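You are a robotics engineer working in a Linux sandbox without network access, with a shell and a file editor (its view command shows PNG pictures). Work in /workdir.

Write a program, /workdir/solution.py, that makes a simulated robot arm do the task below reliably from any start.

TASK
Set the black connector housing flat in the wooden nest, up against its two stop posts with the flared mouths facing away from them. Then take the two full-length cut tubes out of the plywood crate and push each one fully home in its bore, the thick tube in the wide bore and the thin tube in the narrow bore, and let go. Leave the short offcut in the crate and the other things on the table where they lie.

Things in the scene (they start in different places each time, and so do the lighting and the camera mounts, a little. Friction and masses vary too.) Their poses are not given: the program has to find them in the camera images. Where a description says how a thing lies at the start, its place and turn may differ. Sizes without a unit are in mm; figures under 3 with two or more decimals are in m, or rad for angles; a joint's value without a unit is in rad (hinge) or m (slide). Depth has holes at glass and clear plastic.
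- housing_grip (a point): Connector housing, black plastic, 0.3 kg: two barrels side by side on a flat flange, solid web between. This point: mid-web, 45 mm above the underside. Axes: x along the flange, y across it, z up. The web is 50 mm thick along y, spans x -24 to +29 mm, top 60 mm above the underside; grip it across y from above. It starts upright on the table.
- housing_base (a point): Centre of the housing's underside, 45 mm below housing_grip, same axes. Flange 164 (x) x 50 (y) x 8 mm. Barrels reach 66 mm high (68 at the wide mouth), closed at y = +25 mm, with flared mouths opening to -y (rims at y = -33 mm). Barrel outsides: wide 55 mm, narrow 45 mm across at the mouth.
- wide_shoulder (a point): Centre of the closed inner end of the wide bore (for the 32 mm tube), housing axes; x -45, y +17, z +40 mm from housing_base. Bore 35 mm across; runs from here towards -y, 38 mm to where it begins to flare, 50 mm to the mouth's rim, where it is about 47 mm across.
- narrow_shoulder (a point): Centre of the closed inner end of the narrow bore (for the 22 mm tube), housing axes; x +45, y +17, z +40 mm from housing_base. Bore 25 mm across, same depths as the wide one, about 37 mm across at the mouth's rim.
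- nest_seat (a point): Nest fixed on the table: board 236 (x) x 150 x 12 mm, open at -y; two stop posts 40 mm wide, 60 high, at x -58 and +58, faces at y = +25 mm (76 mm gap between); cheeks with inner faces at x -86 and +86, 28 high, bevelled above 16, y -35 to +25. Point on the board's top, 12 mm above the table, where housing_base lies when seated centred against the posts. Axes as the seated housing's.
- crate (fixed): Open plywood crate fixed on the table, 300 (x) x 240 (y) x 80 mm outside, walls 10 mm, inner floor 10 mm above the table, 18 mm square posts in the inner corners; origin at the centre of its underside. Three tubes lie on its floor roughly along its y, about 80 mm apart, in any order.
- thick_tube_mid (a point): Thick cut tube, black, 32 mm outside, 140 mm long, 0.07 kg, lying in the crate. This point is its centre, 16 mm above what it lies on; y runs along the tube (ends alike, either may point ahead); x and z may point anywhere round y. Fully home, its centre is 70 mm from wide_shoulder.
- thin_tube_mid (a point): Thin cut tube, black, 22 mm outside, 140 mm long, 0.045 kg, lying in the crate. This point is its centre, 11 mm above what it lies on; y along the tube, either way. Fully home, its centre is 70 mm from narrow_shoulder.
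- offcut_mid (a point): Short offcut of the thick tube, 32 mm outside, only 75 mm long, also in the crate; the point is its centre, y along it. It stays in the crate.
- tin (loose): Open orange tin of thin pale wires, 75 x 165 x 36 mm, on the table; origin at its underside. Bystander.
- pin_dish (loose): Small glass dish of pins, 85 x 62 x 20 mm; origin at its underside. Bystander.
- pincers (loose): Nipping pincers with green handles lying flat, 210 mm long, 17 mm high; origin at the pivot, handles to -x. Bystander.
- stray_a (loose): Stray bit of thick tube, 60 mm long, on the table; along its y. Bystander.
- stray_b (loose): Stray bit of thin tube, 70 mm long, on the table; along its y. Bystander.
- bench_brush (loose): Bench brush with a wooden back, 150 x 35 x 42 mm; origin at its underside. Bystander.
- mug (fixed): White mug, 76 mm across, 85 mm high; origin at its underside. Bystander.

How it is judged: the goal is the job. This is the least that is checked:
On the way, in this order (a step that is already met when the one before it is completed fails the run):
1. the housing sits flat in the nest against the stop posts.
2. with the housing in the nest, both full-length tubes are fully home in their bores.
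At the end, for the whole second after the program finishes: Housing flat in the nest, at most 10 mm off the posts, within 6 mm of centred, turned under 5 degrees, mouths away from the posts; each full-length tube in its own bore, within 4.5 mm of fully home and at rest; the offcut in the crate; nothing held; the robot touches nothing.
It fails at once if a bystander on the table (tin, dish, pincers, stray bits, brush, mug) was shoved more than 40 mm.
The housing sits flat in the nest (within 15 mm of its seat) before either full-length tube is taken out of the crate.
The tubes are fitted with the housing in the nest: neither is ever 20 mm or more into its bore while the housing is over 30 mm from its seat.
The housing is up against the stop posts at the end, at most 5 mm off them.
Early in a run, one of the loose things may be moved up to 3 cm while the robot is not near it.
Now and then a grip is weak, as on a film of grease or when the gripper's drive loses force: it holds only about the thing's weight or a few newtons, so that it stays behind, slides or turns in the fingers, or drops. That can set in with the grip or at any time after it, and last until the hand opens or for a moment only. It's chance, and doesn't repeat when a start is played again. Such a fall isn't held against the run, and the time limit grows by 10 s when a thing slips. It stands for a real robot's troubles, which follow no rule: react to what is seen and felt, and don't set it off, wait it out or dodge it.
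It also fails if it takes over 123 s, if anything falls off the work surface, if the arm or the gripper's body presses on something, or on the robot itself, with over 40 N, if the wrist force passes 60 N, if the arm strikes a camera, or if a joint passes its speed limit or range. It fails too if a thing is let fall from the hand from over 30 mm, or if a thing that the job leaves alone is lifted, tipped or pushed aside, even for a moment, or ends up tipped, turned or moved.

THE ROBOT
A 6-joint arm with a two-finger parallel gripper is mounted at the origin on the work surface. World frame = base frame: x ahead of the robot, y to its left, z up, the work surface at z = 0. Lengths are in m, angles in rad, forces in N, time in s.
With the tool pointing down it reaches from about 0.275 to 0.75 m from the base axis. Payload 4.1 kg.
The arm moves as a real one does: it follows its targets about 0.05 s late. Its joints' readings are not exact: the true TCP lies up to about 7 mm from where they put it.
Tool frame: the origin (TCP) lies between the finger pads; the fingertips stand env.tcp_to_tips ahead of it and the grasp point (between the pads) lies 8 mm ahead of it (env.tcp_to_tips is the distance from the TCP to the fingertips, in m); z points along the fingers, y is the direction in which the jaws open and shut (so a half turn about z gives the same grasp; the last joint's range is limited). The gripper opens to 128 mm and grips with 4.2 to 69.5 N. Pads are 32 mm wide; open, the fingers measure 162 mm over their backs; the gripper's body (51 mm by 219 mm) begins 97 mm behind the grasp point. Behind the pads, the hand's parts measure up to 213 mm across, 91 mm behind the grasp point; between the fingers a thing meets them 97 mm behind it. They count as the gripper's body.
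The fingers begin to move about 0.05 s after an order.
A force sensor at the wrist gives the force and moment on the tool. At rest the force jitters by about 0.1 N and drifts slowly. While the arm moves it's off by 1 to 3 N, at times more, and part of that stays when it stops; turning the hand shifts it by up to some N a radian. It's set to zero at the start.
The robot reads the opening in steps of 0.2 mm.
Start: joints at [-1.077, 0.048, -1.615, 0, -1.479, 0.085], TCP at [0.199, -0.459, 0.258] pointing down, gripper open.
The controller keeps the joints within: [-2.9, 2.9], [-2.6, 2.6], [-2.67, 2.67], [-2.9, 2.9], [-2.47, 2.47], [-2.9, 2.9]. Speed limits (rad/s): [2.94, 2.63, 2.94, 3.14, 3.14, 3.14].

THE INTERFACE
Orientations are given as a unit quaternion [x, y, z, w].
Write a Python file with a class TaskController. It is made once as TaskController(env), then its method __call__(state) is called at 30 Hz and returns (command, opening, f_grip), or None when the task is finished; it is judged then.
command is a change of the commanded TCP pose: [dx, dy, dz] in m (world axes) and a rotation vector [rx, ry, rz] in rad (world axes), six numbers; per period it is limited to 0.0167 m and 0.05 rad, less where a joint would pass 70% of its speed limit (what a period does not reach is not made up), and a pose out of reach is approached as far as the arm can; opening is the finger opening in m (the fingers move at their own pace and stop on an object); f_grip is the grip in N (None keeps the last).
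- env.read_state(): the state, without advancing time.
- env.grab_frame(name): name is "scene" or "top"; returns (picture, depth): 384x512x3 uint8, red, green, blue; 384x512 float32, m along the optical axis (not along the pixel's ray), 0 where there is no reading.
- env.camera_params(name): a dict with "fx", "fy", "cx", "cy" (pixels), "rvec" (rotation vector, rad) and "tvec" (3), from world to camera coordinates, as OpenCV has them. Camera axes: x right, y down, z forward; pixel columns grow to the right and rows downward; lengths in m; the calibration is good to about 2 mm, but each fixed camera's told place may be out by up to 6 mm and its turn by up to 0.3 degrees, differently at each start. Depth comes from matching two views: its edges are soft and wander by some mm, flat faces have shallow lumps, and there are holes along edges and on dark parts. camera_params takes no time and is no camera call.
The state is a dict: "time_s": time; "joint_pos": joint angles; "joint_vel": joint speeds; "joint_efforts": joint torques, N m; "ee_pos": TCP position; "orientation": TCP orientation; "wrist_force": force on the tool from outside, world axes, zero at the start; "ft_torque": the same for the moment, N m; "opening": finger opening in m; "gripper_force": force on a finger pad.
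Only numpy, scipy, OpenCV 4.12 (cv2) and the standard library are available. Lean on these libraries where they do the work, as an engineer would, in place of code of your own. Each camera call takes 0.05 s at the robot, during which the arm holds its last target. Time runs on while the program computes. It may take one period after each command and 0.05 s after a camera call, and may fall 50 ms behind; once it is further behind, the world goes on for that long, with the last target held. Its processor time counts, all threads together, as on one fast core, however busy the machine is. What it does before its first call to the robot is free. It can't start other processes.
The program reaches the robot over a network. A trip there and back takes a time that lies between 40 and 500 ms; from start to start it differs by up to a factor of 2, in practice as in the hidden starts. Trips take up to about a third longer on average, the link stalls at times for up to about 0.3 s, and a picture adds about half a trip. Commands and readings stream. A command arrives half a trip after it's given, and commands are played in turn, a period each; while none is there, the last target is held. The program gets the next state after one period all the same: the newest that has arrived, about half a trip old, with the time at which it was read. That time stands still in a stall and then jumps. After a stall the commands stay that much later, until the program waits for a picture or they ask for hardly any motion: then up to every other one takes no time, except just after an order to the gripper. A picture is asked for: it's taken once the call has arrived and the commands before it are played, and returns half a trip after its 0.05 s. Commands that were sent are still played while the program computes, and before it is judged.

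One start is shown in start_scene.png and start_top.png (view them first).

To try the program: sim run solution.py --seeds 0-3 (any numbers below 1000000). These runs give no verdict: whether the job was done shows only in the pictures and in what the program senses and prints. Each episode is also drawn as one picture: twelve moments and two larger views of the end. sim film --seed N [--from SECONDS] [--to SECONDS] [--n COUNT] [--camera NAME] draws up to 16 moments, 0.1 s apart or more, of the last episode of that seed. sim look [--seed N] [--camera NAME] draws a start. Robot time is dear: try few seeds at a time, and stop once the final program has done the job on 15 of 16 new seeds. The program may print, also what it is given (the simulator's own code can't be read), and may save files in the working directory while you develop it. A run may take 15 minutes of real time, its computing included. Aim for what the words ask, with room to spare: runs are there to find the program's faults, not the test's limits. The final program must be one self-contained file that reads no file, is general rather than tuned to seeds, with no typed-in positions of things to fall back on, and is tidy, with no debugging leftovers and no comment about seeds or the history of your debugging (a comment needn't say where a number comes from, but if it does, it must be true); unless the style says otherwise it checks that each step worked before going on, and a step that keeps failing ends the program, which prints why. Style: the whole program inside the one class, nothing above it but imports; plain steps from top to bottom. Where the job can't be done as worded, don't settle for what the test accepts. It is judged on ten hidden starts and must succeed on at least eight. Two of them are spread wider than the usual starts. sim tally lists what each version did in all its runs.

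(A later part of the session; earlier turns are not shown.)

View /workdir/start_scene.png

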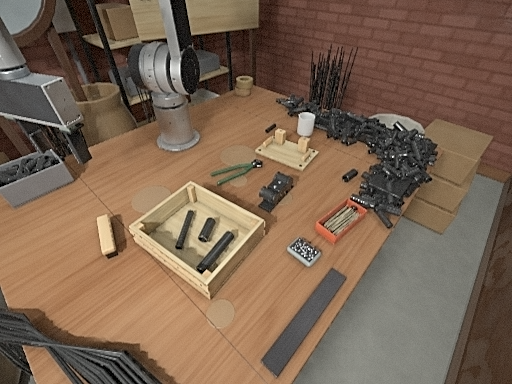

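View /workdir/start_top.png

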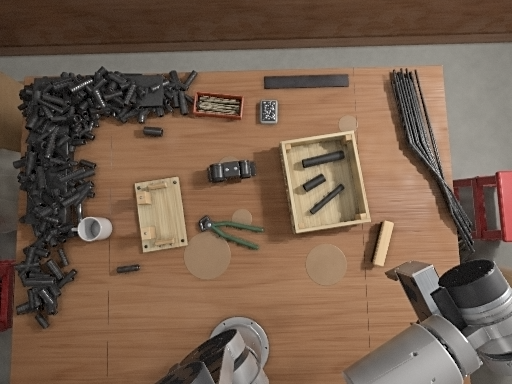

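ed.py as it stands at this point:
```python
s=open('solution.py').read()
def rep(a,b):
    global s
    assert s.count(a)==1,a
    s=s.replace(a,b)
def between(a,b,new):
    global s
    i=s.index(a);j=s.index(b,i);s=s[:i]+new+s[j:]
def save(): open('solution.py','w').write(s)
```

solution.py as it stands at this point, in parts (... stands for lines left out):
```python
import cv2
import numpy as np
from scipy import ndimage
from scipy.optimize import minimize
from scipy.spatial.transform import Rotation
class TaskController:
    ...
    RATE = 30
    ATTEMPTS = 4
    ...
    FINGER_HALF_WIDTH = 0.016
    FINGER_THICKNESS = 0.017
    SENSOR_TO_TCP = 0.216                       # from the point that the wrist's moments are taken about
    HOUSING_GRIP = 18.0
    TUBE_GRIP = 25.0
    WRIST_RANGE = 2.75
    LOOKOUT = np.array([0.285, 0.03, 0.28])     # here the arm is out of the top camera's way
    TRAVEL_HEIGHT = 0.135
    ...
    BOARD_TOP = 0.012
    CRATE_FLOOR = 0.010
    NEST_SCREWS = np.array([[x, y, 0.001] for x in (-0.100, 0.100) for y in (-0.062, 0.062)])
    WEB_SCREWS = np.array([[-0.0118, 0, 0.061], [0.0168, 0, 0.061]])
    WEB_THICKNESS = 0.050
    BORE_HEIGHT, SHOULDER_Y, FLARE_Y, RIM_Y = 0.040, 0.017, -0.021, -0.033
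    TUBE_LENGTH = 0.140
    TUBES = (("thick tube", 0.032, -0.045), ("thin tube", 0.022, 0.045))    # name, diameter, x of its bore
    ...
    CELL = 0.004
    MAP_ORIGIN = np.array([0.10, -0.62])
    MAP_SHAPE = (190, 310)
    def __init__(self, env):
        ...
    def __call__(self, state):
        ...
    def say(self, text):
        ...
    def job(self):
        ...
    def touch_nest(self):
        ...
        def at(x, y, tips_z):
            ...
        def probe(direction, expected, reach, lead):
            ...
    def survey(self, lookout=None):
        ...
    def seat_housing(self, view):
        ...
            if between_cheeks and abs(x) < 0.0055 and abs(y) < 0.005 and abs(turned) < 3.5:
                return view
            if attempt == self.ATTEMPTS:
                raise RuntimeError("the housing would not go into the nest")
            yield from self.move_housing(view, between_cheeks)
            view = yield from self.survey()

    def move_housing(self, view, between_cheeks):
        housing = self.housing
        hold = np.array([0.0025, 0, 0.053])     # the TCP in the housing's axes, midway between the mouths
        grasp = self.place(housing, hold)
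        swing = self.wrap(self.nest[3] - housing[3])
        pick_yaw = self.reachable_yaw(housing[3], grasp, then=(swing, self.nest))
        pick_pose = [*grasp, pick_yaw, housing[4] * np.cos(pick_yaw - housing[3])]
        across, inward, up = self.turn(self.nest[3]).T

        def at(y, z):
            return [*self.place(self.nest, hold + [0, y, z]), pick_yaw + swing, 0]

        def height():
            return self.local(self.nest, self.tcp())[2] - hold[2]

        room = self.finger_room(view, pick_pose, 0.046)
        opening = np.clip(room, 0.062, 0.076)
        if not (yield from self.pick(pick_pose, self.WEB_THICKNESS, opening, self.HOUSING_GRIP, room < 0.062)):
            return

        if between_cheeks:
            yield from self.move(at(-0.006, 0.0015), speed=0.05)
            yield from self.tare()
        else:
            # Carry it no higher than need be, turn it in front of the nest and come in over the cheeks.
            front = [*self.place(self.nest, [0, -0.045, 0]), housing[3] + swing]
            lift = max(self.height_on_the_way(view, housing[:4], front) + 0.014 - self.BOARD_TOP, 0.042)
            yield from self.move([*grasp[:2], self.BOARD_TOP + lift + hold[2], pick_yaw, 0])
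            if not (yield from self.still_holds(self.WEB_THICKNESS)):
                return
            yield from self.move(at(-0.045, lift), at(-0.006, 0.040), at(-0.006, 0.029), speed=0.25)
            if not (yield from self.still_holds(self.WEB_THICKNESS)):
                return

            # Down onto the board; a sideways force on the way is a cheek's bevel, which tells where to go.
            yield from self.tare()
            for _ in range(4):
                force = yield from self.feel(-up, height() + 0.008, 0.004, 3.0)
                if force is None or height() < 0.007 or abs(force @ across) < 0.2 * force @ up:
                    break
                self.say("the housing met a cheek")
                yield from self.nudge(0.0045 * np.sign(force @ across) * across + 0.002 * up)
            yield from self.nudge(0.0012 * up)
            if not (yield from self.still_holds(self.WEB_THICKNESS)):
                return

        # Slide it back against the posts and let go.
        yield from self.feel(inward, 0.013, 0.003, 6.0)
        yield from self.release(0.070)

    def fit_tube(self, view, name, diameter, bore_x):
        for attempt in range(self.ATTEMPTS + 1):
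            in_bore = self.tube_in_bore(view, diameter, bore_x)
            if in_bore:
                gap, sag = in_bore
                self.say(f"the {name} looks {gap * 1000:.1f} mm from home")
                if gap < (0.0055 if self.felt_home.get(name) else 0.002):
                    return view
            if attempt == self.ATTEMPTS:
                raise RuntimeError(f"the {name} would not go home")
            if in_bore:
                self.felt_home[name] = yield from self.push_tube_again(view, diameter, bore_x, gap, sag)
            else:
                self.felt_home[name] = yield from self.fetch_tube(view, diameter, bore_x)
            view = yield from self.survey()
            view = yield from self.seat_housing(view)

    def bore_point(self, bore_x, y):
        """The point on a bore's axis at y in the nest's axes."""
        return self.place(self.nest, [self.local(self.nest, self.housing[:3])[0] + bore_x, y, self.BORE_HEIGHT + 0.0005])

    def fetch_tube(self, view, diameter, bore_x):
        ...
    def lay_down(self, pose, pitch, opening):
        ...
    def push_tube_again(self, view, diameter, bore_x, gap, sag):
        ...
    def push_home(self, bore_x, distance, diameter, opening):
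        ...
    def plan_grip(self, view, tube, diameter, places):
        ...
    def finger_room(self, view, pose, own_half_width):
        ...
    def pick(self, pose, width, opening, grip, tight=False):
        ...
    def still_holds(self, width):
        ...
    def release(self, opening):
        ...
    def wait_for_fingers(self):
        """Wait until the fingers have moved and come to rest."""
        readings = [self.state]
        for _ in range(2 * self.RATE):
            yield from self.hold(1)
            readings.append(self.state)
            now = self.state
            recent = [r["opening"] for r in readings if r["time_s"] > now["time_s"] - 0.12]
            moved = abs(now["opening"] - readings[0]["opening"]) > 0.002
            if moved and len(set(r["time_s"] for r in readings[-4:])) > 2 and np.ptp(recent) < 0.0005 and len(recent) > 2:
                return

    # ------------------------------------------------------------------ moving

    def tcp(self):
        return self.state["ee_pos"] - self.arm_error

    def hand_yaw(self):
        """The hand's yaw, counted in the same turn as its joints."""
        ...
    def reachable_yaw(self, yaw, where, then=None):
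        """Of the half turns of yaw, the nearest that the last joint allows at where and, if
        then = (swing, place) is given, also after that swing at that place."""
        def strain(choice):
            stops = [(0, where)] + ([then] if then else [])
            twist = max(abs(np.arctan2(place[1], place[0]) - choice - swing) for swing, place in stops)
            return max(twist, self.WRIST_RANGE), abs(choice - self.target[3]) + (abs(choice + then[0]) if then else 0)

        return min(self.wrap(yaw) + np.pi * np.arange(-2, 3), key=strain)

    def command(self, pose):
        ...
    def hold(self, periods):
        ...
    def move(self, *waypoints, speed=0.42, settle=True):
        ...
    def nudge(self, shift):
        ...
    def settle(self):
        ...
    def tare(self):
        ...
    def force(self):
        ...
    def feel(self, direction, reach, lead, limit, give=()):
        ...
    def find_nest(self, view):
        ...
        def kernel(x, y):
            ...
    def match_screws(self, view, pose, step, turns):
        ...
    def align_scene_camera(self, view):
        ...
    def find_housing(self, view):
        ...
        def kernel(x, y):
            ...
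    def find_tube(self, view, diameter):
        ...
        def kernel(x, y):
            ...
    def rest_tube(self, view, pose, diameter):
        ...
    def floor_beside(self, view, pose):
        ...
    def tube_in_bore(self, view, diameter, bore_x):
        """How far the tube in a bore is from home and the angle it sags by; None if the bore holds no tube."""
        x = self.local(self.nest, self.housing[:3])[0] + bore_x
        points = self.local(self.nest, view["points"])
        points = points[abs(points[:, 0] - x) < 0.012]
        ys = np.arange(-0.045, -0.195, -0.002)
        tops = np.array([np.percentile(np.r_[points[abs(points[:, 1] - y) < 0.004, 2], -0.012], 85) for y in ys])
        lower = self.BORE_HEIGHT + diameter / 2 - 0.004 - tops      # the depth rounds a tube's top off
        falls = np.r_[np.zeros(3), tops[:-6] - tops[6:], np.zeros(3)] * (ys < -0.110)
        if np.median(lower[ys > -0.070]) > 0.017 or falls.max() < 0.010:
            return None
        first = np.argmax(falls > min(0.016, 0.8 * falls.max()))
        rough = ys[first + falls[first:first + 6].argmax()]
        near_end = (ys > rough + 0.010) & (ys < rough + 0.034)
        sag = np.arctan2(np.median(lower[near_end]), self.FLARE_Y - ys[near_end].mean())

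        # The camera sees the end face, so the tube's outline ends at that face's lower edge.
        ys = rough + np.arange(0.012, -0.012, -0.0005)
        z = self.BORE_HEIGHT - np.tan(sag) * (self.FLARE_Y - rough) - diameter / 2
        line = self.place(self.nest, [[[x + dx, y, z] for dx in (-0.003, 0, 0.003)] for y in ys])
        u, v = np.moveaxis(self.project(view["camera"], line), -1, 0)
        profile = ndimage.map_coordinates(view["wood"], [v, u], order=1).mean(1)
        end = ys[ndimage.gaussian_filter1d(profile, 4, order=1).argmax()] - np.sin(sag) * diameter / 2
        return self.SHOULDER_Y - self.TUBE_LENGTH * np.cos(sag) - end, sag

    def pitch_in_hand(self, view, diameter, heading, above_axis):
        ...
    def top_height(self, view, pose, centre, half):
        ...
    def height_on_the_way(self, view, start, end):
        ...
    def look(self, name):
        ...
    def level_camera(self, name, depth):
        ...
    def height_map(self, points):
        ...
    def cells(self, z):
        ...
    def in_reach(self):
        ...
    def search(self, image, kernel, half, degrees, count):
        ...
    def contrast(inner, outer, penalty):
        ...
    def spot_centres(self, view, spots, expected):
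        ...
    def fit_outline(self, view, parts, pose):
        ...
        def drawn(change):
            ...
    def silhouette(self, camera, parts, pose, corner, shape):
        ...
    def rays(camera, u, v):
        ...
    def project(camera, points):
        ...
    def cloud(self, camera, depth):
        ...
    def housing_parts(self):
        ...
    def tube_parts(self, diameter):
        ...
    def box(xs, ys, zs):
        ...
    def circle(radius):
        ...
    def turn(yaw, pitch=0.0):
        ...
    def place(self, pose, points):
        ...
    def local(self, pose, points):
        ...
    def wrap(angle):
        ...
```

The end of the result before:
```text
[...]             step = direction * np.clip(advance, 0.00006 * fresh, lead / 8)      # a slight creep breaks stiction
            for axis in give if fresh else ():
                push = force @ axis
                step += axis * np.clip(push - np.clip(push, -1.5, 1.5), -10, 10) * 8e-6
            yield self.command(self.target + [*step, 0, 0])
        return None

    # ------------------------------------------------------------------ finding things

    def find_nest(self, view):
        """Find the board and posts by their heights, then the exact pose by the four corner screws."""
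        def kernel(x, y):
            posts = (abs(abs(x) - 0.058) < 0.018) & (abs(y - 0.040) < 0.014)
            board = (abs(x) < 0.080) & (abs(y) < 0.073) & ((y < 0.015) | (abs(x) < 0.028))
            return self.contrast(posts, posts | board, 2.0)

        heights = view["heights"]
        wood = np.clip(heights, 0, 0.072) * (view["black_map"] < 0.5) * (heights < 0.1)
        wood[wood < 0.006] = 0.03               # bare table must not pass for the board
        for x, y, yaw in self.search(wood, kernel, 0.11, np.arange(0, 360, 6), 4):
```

```bash
cd /workdir; python3 - <<'E'
from ed import *
between("        readings = [self.state]","    # ------------------------------------------------------------------ moving",'''        first = last = self.state
        for _ in range(2 * self.RATE):
            yield from self.hold(1)
            now = self.state
            if now["time_s"] - last["time_s"] > 0.08:
                if abs(now["opening"] - first["opening"]) > 0.002 and abs(now["opening"] - last["opening"]) < 0.0005:
                    return
                last = now

''')
rep('''    def move_housing(self, view, between_cheeks):
''','''    def move_housing(self, view, between_cheeks):
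        """Grip the housing by its web, bring it between the cheeks and push it against the posts."""
''')
rep('''    def fit_tube(self, view, name, diameter, bore_x):
''','''    def fit_tube(self, view, name, diameter, bore_x):
        """Get a tube home unless the view shows it there; returns the view that does."""
''')
rep('''                if gap < (0.0055''','''                # The camera is good to about 3 mm, so on its own it has to show a smaller gap.
                if gap < (0.0055''')
rep('''the nearest that the last joint allows at where and, if
        then = (swing, place) is given, also after that swing at that place.''','''the one with the least turning that the last joint allows at where
        and, if then = (swing, place) is given, also after that swing at that place.''')
rep('''        return self.place(self.nest, [self.local(self.nest, self.housing[:3])[0] + bore_x, y, self.BORE_HEIGHT + 0.0005])''','''        x = self.local(self.nest, self.housing[:3])[0] + bore_x
        return self.place(self.nest, [x, y, self.BORE_HEIGHT + 0.0005])''')
save()
E
sed -n '470,640p' solution.py; sim run solution.py --seeds 100-103
```

```text

    # ------------------------------------------------------------------ finding things

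    def find_nest(self, view):
        """Find the board and posts by their heights, then the exact pose by the four corner screws."""
        def kernel(x, y):
            posts = (abs(abs(x) - 0.058) < 0.018) & (abs(y - 0.040) < 0.014)
            board = (abs(x) < 0.080) & (abs(y) < 0.073) & ((y < 0.015) | (abs(x) < 0.028))
            return self.contrast(posts, posts | board, 2.0)

        heights = view["heights"]
        wood = np.clip(heights, 0, 0.072) * (view["black_map"] < 0.5) * (heights < 0.1)
        wood[wood < 0.006] = 0.03               # bare table must not pass for the board
        for x, y, yaw in self.search(wood, kernel, 0.11, np.arange(0, 360, 6), 4):
            pose = self.match_screws(view, [x, y, self.BOARD_TOP, yaw], 0.002, np.arange(-6, 7) * 0.025)
            screws, weights = self.spot_centres(view, view["dark_spots"], self.place(pose, self.NEST_SCREWS))
            clear = weights > max(0.6 * np.median(weights), 0.8)        # a post may hide one of them
            if clear.sum() < 3:
                continue
            model, screws = self.NEST_SCREWS[clear] @ [1, 1j, 0], screws[clear] @ [1, 1j, 0]
            similarity, centre = np.polyfit(model, screws, 1)
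            scale, camera = abs(similarity), view["camera"]
            if abs(centre + similarity * model - screws).max() < 0.002 and abs(scale - 1) < 0.02:
                # The screws' spacing is a better measure of the camera's height than its depth readings.
                camera["scale"] /= scale
                camera["centre"][2] /= scale
                below = camera["centre"][:2]
                return np.array([*(below + ([centre.real, centre.imag] - below) / scale),
                                 self.BOARD_TOP, np.angle(similarity)])
        raise RuntimeError("the nest was not found")

    def match_screws(self, view, pose, step, turns):
        """The pose near the given one that best puts the nest's screws on dark spots."""
        soft = cv2.GaussianBlur(view["dark_spots"], (0, 0), 1.0)
        shifts = np.mgrid[-8:9, -8:9, 0:1].reshape(3, -1).T * step
        found = []
        for turn in turns:
            screws = self.place(np.add(pose, [0, 0, 0, turn]), self.NEST_SCREWS) + shifts[:, None]
            u, v = np.moveaxis(self.project(view["camera"], screws), -1, 0)
            scores = np.sqrt(ndimage.map_coordinates(soft, [v, u], order=1)).sum(1)
            found.append((scores.max(), *shifts[scores.argmax()], turn))
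        return np.add(pose, max(found)[1:])

    def align_scene_camera(self, view):
        """Shift the scene camera so that it sees the nest where the top camera does."""
        seen = self.match_screws(view, self.nest, 0.003, [0])
        seen = self.match_screws(view, seen, 0.0005, [0])
        view["camera"]["centre"] -= seen[:3] - self.nest[:3]

    def find_housing(self, view):
        """The housing's pose; it has to be standing on its flange."""
        def kernel(x, y):
            return self.contrast((abs(x) < 0.066) & (abs(y) < 0.025), (abs(x) < 0.100) & (abs(y) < 0.052), 1.2)

        heights = view["heights"]
        tall = np.clip((heights - 0.035) / 0.015, 0, 1) * (heights < 0.11) * view["black_map"] * self.in_reach()
        x, y, yaw = self.search(tall, kernel, 0.115, np.arange(0, 180, 8), 1)[0]
        rough = np.array([x, y, 0, yaw, 0])
        raised = self.top_height(view, rough, (0, 0), (0.016, 0.016)) - 0.060
        rough[2] = 0 if raised < self.BOARD_TOP / 2 else self.BOARD_TOP

        # Which way round it stands shows in its outline and in the wide barrel being the higher one.
        found = []
        for flip in (0, np.pi):
            pose, strength = self.fit_outline(view, self.housing_parts(), rough + [0, 0, 0, flip, 0])
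            wide, narrow = (self.top_height(view, pose, (x, -0.004), (0.016, 0.020)) for x in (-0.045, 0.045))
            found.append((strength + 4 * np.clip(wide - narrow, -0.007, 0.007), strength, pose, wide - narrow))
        _, strength, pose, step = max(found, key=lambda fit: fit[0])
        if strength < 0.2:
            raise RuntimeError("no upright housing was found")
        if raised > self.BOARD_TOP + 0.005:     # one end rests on a cheek
            pose[2], pose[4] = raised, np.sign(step - 0.005) * np.arctan2(raised - self.BOARD_TOP, 0.082)

        # The two bright screws on the web fix its place better than the glossy flanks do.
        expected = self.place(pose, self.WEB_SCREWS)
        screws, weights = self.spot_centres(view, view["bright_spots"], expected)
        if weights.min() > 30 and np.linalg.norm(np.diff(screws - expected, axis=0)) < 0.003:
            pose[:3] += (screws - expected).mean(0)
        return pose

    def find_tube(self, view, diameter):
        """The pose (x along the axis) of the loose full-length tube of this diameter, or None."""
        def kernel(x, y):
            return self.contrast((abs(x) < 0.066) & (abs(y) < 0.008), (abs(x) < 0.090) & (abs(y) < 0.028), 0.8)

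        heights = view["heights"]
        relief = heights - ndimage.grey_opening(heights, 15)
        x, y, _ = np.moveaxis(self.local(self.nest, self.cells(0)), -1, 0)
        seated = (abs(x) < 0.085) & (y > -0.036) & (y < 0.030)
        image = np.clip((relief - 0.008) / 0.008, 0, 1) * cv2.dilate(view["black_map"], np.ones((3, 3)))
        image *= self.in_reach() & ~seated & (heights < 0.13)
        found = []
        for x, y, yaw in self.search(image, kernel, 0.095, np.arange(0, 180, 6), 3):
            pose = self.rest_tube(view, np.array([x, y, 0, yaw, 0]), diameter)
            pose, strength = self.fit_outline(view, self.tube_parts(diameter), pose)
            pose = self.rest_tube(view, pose, diameter)
            floor = self.floor_beside(view, pose)
            excess = self.top_height(view, pose, (0, 0), (0.055, 0.005)) - (floor + diameter - 0.002)
            found.append((strength - 30 * max(-excess - 0.004, 0) - 20 * np.clip(excess - 0.003, 0, 0.005), pose))
        strength, pose = max(found, key=lambda fit: fit[0])
        return pose if strength > 0.25 else None

    def rest_tube(self, view, pose, diameter):
        """Give a tube's pose its height and pitch: flat on its floor, unless the depth shows it propped up."""
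        back, front = (self.top_height(view, pose, (x, 0), (0.016, 0.005)) + 0.002 for x in (-0.042, 0.042))
        floor = self.floor_beside(view, pose)
        middle, pitch = (back + front - diameter) / 2, np.arctan2(back - front, 0.084)
        if abs(pitch) < 0.12 and middle - diameter / 2 < floor + 0.014:
            middle, pitch = floor + diameter / 2, 0
        return np.array([*pose[:2], middle, pose[3], pitch])

    def floor_beside(self, view, pose):
        """The height of the table, or of the crate's floor or the board, beside a tube."""
        low = min(self.top_height(view, pose, (0, y), (0.045, 0.007)) for y in (-0.032, 0.032))
        if low < self.CRATE_FLOOR / 2:
            return 0.0
        return self.BOARD_TOP if np.linalg.norm(pose[:2] - self.nest[:2]) < 0.14 else self.CRATE_FLOOR

    def tube_in_bore(self, view, diameter, bore_x):
        """How far the tube in a bore is from home and the angle it sags by; None if the bore holds no tube."""
        x = self.local(self.nest, self.housing[:3])[0] + bore_x
        points = self.local(self.nest, view["points"])
        points = points[abs(points[:, 0] - x) < 0.012]
        ys = np.arange(-0.045, -0.195, -0.002)
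        tops = np.array([np.percentile(np.r_[points[abs(points[:, 1] - y) < 0.004, 2], -0.012], 85) for y in ys])
        lower = self.BORE_HEIGHT + diameter / 2 - 0.004 - tops      # the depth rounds a tube's top off
        falls = np.r_[np.zeros(3), tops[:-6] - tops[6:], np.zeros(3)] * (ys < -0.110)
        if np.median(lower[ys > -0.070]) > 0.017 or falls.max() < 0.010:
            return None
        first = np.argmax(falls > min(0.016, 0.8 * falls.max()))
        rough = ys[first + falls[first:first + 6].argmax()]
        near_end = (ys > rough + 0.010) & (ys < rough + 0.034)
        sag = np.arctan2(np.median(lower[near_end]), self.FLARE_Y - ys[near_end].mean())

        # The camera sees the end face, so the tube's outline ends at that face's lower edge.
        ys = rough + np.arange(0.012, -0.012, -0.0005)
        z = self.BORE_HEIGHT - np.tan(sag) * (self.FLARE_Y - rough) - diameter / 2
        line = self.place(self.nest, [[[x + dx, y, z] for dx in (-0.003, 0, 0.003)] for y in ys])
        u, v = np.moveaxis(self.project(view["camera"], line), -1, 0)
        profile = ndimage.map_coordinates(view["wood"], [v, u], order=1).mean(1)
        end = ys[ndimage.gaussian_filter1d(profile, 4, order=1).argmax()] - np.sin(sag) * diameter / 2
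        return self.SHOULDER_Y - self.TUBE_LENGTH * np.cos(sag) - end, sag

    def pitch_in_hand(self, view, diameter, heading, above_axis):
        """How far the held tube has tipped from level, nose down being positive; 0 if too little to tell."""
        points = self.local([*(self.tcp() - [0, 0, above_axis]), heading], view["points"])
        near = (np.hypot(points[:, 0], points[:, 2]) < 0.085) & (abs(points[:, 1]) < diameter / 2 + 0.006)
        fingers = (abs(points[:, 0]) < 0.024) & (points[:, 2] > -0.020)
        x, y, z = points[near & ~fingers].T
        pitches, drops = np.meshgrid(np.radians(np.arange(-90, 90, 1.0)), np.arange(-0.004, 0.016, 0.001))
        off_axis = np.hypot(y, (x * np.sin(pitches[..., None]) + z * np.cos(pitches[..., None]) + drops[..., None]))
        support = np.exp(-0.5 * ((off_axis - diameter / 2) / 0.003) ** 2).sum(2)
        pitch = pitches.flat[support.argmax()]
        return pitch if support.max() > 20 and abs(pitch) > np.radians(4) else 0.0

    def top_height(self, view, pose, centre, half):
        """The median height seen over a rectangle, given by its centre and half sizes in the axes of pose."""
        points = view["points"]
        points = points[(abs(points[:, 0] - pose[0]) < 0.22) & (abs(points[:, 1] - pose[1]) < 0.22)]
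        inside = (abs(self.local(pose[:4], points)[:, :2] - centre) < half).all(1)
        return np.median(points[inside, 2]) if inside.any() else 0.0

    def height_on_the_way(self, view, start, end):
        """The highest thing that the housing passes over on a straight move between two poses."""
        cells = self.cells(0)
        swept = np.zeros(self.MAP_SHAPE, bool)
        for pose in np.linspace(start, end, 14):
            swept |= (abs(self.local(pose, cells)[..., :2]) < [0.092, 0.046]).all(2)
        itself = (abs(self.local(start, cells)[..., :2] + [0, 0.004]) < [0.090, 0.042]).all(2)
        heights = view["heights"]
        return np.max(heights[swept & ~itself & (heights < 0.12)], initial=0)
seed 100: ran (88.73 s, 1.07 s of it while the program computed)
  peaks (forces smoothed over 0.04 s; joint_speed as a share of its limit): {'wrist_N': 27.68, 'joint_speed': 0.56}
  printed:
     20.0 s: touched the nest; the arm reads [0.1 6.9 2.3] mm off the camera
     22.7 s: the housing is 105.7, -285.6, -12.0 mm and -59.3 deg off its seat
     42.5 s: the housing is -0.5, -2.0, -0.0 mm and 0.1 deg off its seat
     61.3 s: the push stopped +2.9 mm from where home should be
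     64.4 s: the housing is -0.5, -1.8, -0.0 mm and 0.5 deg off its seat
     64.4 s: the thick tube looks -2.7 mm from home
     83.2 s: the push stopped +3.0 mm from where home should be
     86.7 s: the housing is -0.6, -1.7, -0.0 mm and 0.1 deg off its seat
     86.7 s: the thin tube looks -0.9 mm from home
     86.7 s: the thick tube looks -2.1 mm from home
     86.7 s: done
seed 101: ran (91.75 s, 0.98 s of it while the program computed)
  peaks (forces smoothed over 0.04 s; joint_speed as a share of its limit): {'wrist_N': 22.6, 'joint_speed': 0.49}
  printed:
     20.0 s: touched the nest; the arm reads [4.6 2.8 3. ] mm off the camera
     23.1 s: the housing is -30.4, -367.4, -12.0 mm and 49.0 deg off its seat
     43.7 s: the housing is 0.9, -1.7, -0.0 mm and -0.3 deg off its seat
     63.1 s: the push ran out +10.8 mm from where home should be
     66.3 s: the housing is 0.9, -1.7, -0.0 mm and 0.2 deg off its seat
     66.3 s: the thick tube looks -1.9 mm from home
     86.3 s: the push stopped +5.5 mm from where home should be
     89.7 s: the housing is 0.9, -1.5, -0.0 mm and 0.2 deg off its seat
     89.7 s: the thin tube looks 0.8 mm from home
     89.7 s: the thick tube looks -1.7 mm from home
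     89.7 s: done
seed 102: ran (134.14 s, 1.39 s of it while the program computed)
  peaks (forces smoothed over 0.04 s; joint_speed as a share of its limit): {'wrist_N': 25.97, 'joint_speed': 0.56}
  printed:
     20.5 s: touched the nest; the arm reads [-1.3  4.5  2.3] mm off the camera
     23.2 s: the housing is 54.9, -186.7, -12.0 mm and -160.5 deg off its seat
     46.6 s: the housing is -2.5, -1.6, -0.0 mm and -0.1 deg off its seat
     61.1 s: the tube caught 43 mm from home
     63.0 s: the tube caught 40 mm from home
     64.7 s: the tube caught 37 mm from home
     66.5 s: the tube caught 34 mm from home
     68.2 s: the tube caught 31 mm from home
     69.9 s: the tube caught 29 mm from home
     71.9 s: the tube caught 25 mm from home
     73.3 s: the push stopped -25.0 mm from where home should be
     76.7 s: the housing is -1.5, -13.1, -0.0 mm and 0.6 deg off its seat
     87.8 s: the housing is -0.4, -1.8, -0.0 mm and 0.1 deg off its seat
    102.2 s: the tube caught 30 mm from home
    107.6 s: the push stopped +8.9 mm from where home should be
    110.8 s: the housing is -0.3, -1.7, -0.0 mm and 0.6 deg off its seat
    110.8 s: the thick tube looks 2.2 mm from home
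    128.9 s: the push stopped +3.9 mm from where home should be
    132.1 s: the housing is -0.3, -1.7, -0.0 mm and 0.8 deg off its seat
    132.1 s: the thin tube looks 0.2 mm from home
    132.1 s: the thick tube looks 1.9 mm from home
    132.1 s: done
seed 103: ran (87.84 s, 0.99 s of it while the program computed)
  peaks (forces smoothed over 0.04 s; joint_speed as a share of its limit): {'wrist_N': 26.3, 'joint_speed': 0.52}
  printed:
     17.9 s: touched the nest; the arm reads [5.  0.3 2.4] mm off the camera
     20.9 s: the housing is 28.3, -213.6, -12.0 mm and 7.3 deg off its seat
     38.7 s: the housing is 0.2, -1.4, -0.0 mm and 0.1 deg off its seat
     56.4 s: the push stopped +4.7 mm from where home should be
     59.6 s: the housing is 0.1, -1.4, -0.0 mm and 0.4 deg off its seat
     59.6 s: the thick tube looks 2.9 mm from home
     73.3 s: the tube caught 45 mm from home
     75.5 s: the tube caught 37 mm from home
     77.2 s: the tube caught 33 mm from home
     82.5 s: the push stopped +4.4 mm from where home should be
     85.8 s: the housing is 1.0, -1.6, -0.0 mm and 0.5 deg off its seat
     85.8 s: the thin tube looks 1.8 mm from home
     85.8 s: the thick tube looks 2.5 mm from home
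     85.8 s: done
seed 100 drawn, picture: /workdir/pics/film_33_100.png
seed 101 drawn, picture: /workdir/pics/film_33_101.png
seed 102 drawn, picture: /workdir/pics/film_33_102.png
seed 103 drawn, picture: /workdir/pics/film_33_103.png
4 run
```

```bash
cd /workdir; sim film --seed 102 --from 52 --to 76 --n 8; cat solution.py devtail.py > dev.py; cat >> dev.py <<'E'
    def pitch_in_hand(s,*a):
        p=Base.pitch_in_hand(s,*a); s.say('pitch %.0f'%np.degrees(p)); return p
    def find_tube(s,*a):
        p=Base.find_tube(s,*a); s.say('tube %s'%np.round(p,3)); return p
E
cp pics/film_33_102.png pics/keep102.png; cp $(ls -t pics/part*_102.png|head -1) pics/b.png; sim run dev.py --seeds 102-103
```

View /workdir/pics/b.png

```text
picture: /workdir/pics/part_4_102.png
seed 102: ran (90.82 s, 1.27 s of it while the program computed)
  peaks (forces smoothed over 0.04 s; joint_speed as a share of its limit): {'wrist_N': 24.83, 'joint_speed': 0.56}
  printed:
     20.1 s: touched the nest; the arm reads [-1.3  4.5  2.3] mm off the camera
     22.8 s: the housing is 54.9, -186.8, -12.0 mm and -159.9 deg off its seat
     46.4 s: the housing is -2.7, -1.5, -0.0 mm and 0.4 deg off its seat
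     46.4 s: tube [ 0.47  -0.224  0.026  1.517  0.   ]
     55.9 s: pitch 0
     64.2 s: the push stopped +3.8 mm from where home should be
     67.4 s: the housing is -2.7, -1.5, -0.0 mm and 0.3 deg off its seat
     67.4 s: the thick tube looks 2.2 mm from home
     67.4 s: tube [ 0.55  -0.221  0.021  1.481  0.   ]
     76.8 s: pitch 0
     85.4 s: the push stopped +3.3 mm from where home should be
     88.6 s: the housing is -2.7, -1.5, -0.0 mm and -0.0 deg off its seat
     88.6 s: the thin tube looks -1.3 mm from home
     88.6 s: the thick tube looks 2.3 mm from home
     88.6 s: done
    KEY 98234
seed 103: ran (83.24 s, 1.35 s of it while the program computed)
  peaks (forces smoothed over 0.04 s; joint_speed as a share of its limit): {'wrist_N': 25.86, 'joint_speed': 0.52}
  printed:
     18.1 s: touched the nest; the arm reads [5.  0.3 2.4] mm off the camera
     21.1 s: the housing is 28.3, -213.6, -12.0 mm and 7.2 deg off its seat
     39.0 s: the housing is 0.2, -1.4, -0.0 mm and -0.0 deg off its seat
     39.0 s: tube [ 0.341 -0.298  0.026  1.705  0.   ]
     48.5 s: pitch 0
     56.7 s: the push stopped +4.5 mm from where home should be
     59.9 s: the housing is 0.2, -1.4, -0.0 mm and 0.5 deg off its seat
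     59.9 s: the thick tube looks 2.8 mm from home
     59.9 s: tube [ 0.419 -0.282  0.021  1.722  0.   ]
     69.6 s: pitch 0
     77.8 s: the push stopped +3.5 mm from where home should be
     81.1 s: the housing is 0.1, -1.3, -0.0 mm and 0.0 deg off its seat
     81.1 s: the thin tube looks 3.0 mm from home
     81.1 s: the thick tube looks 2.6 mm from home
     81.1 s: done
    KEY 67554
seed 102 drawn, picture: /workdir/pics/film_35_102.png
seed 103 drawn, picture: /workdir/pics/film_35_103.png
2 run
```

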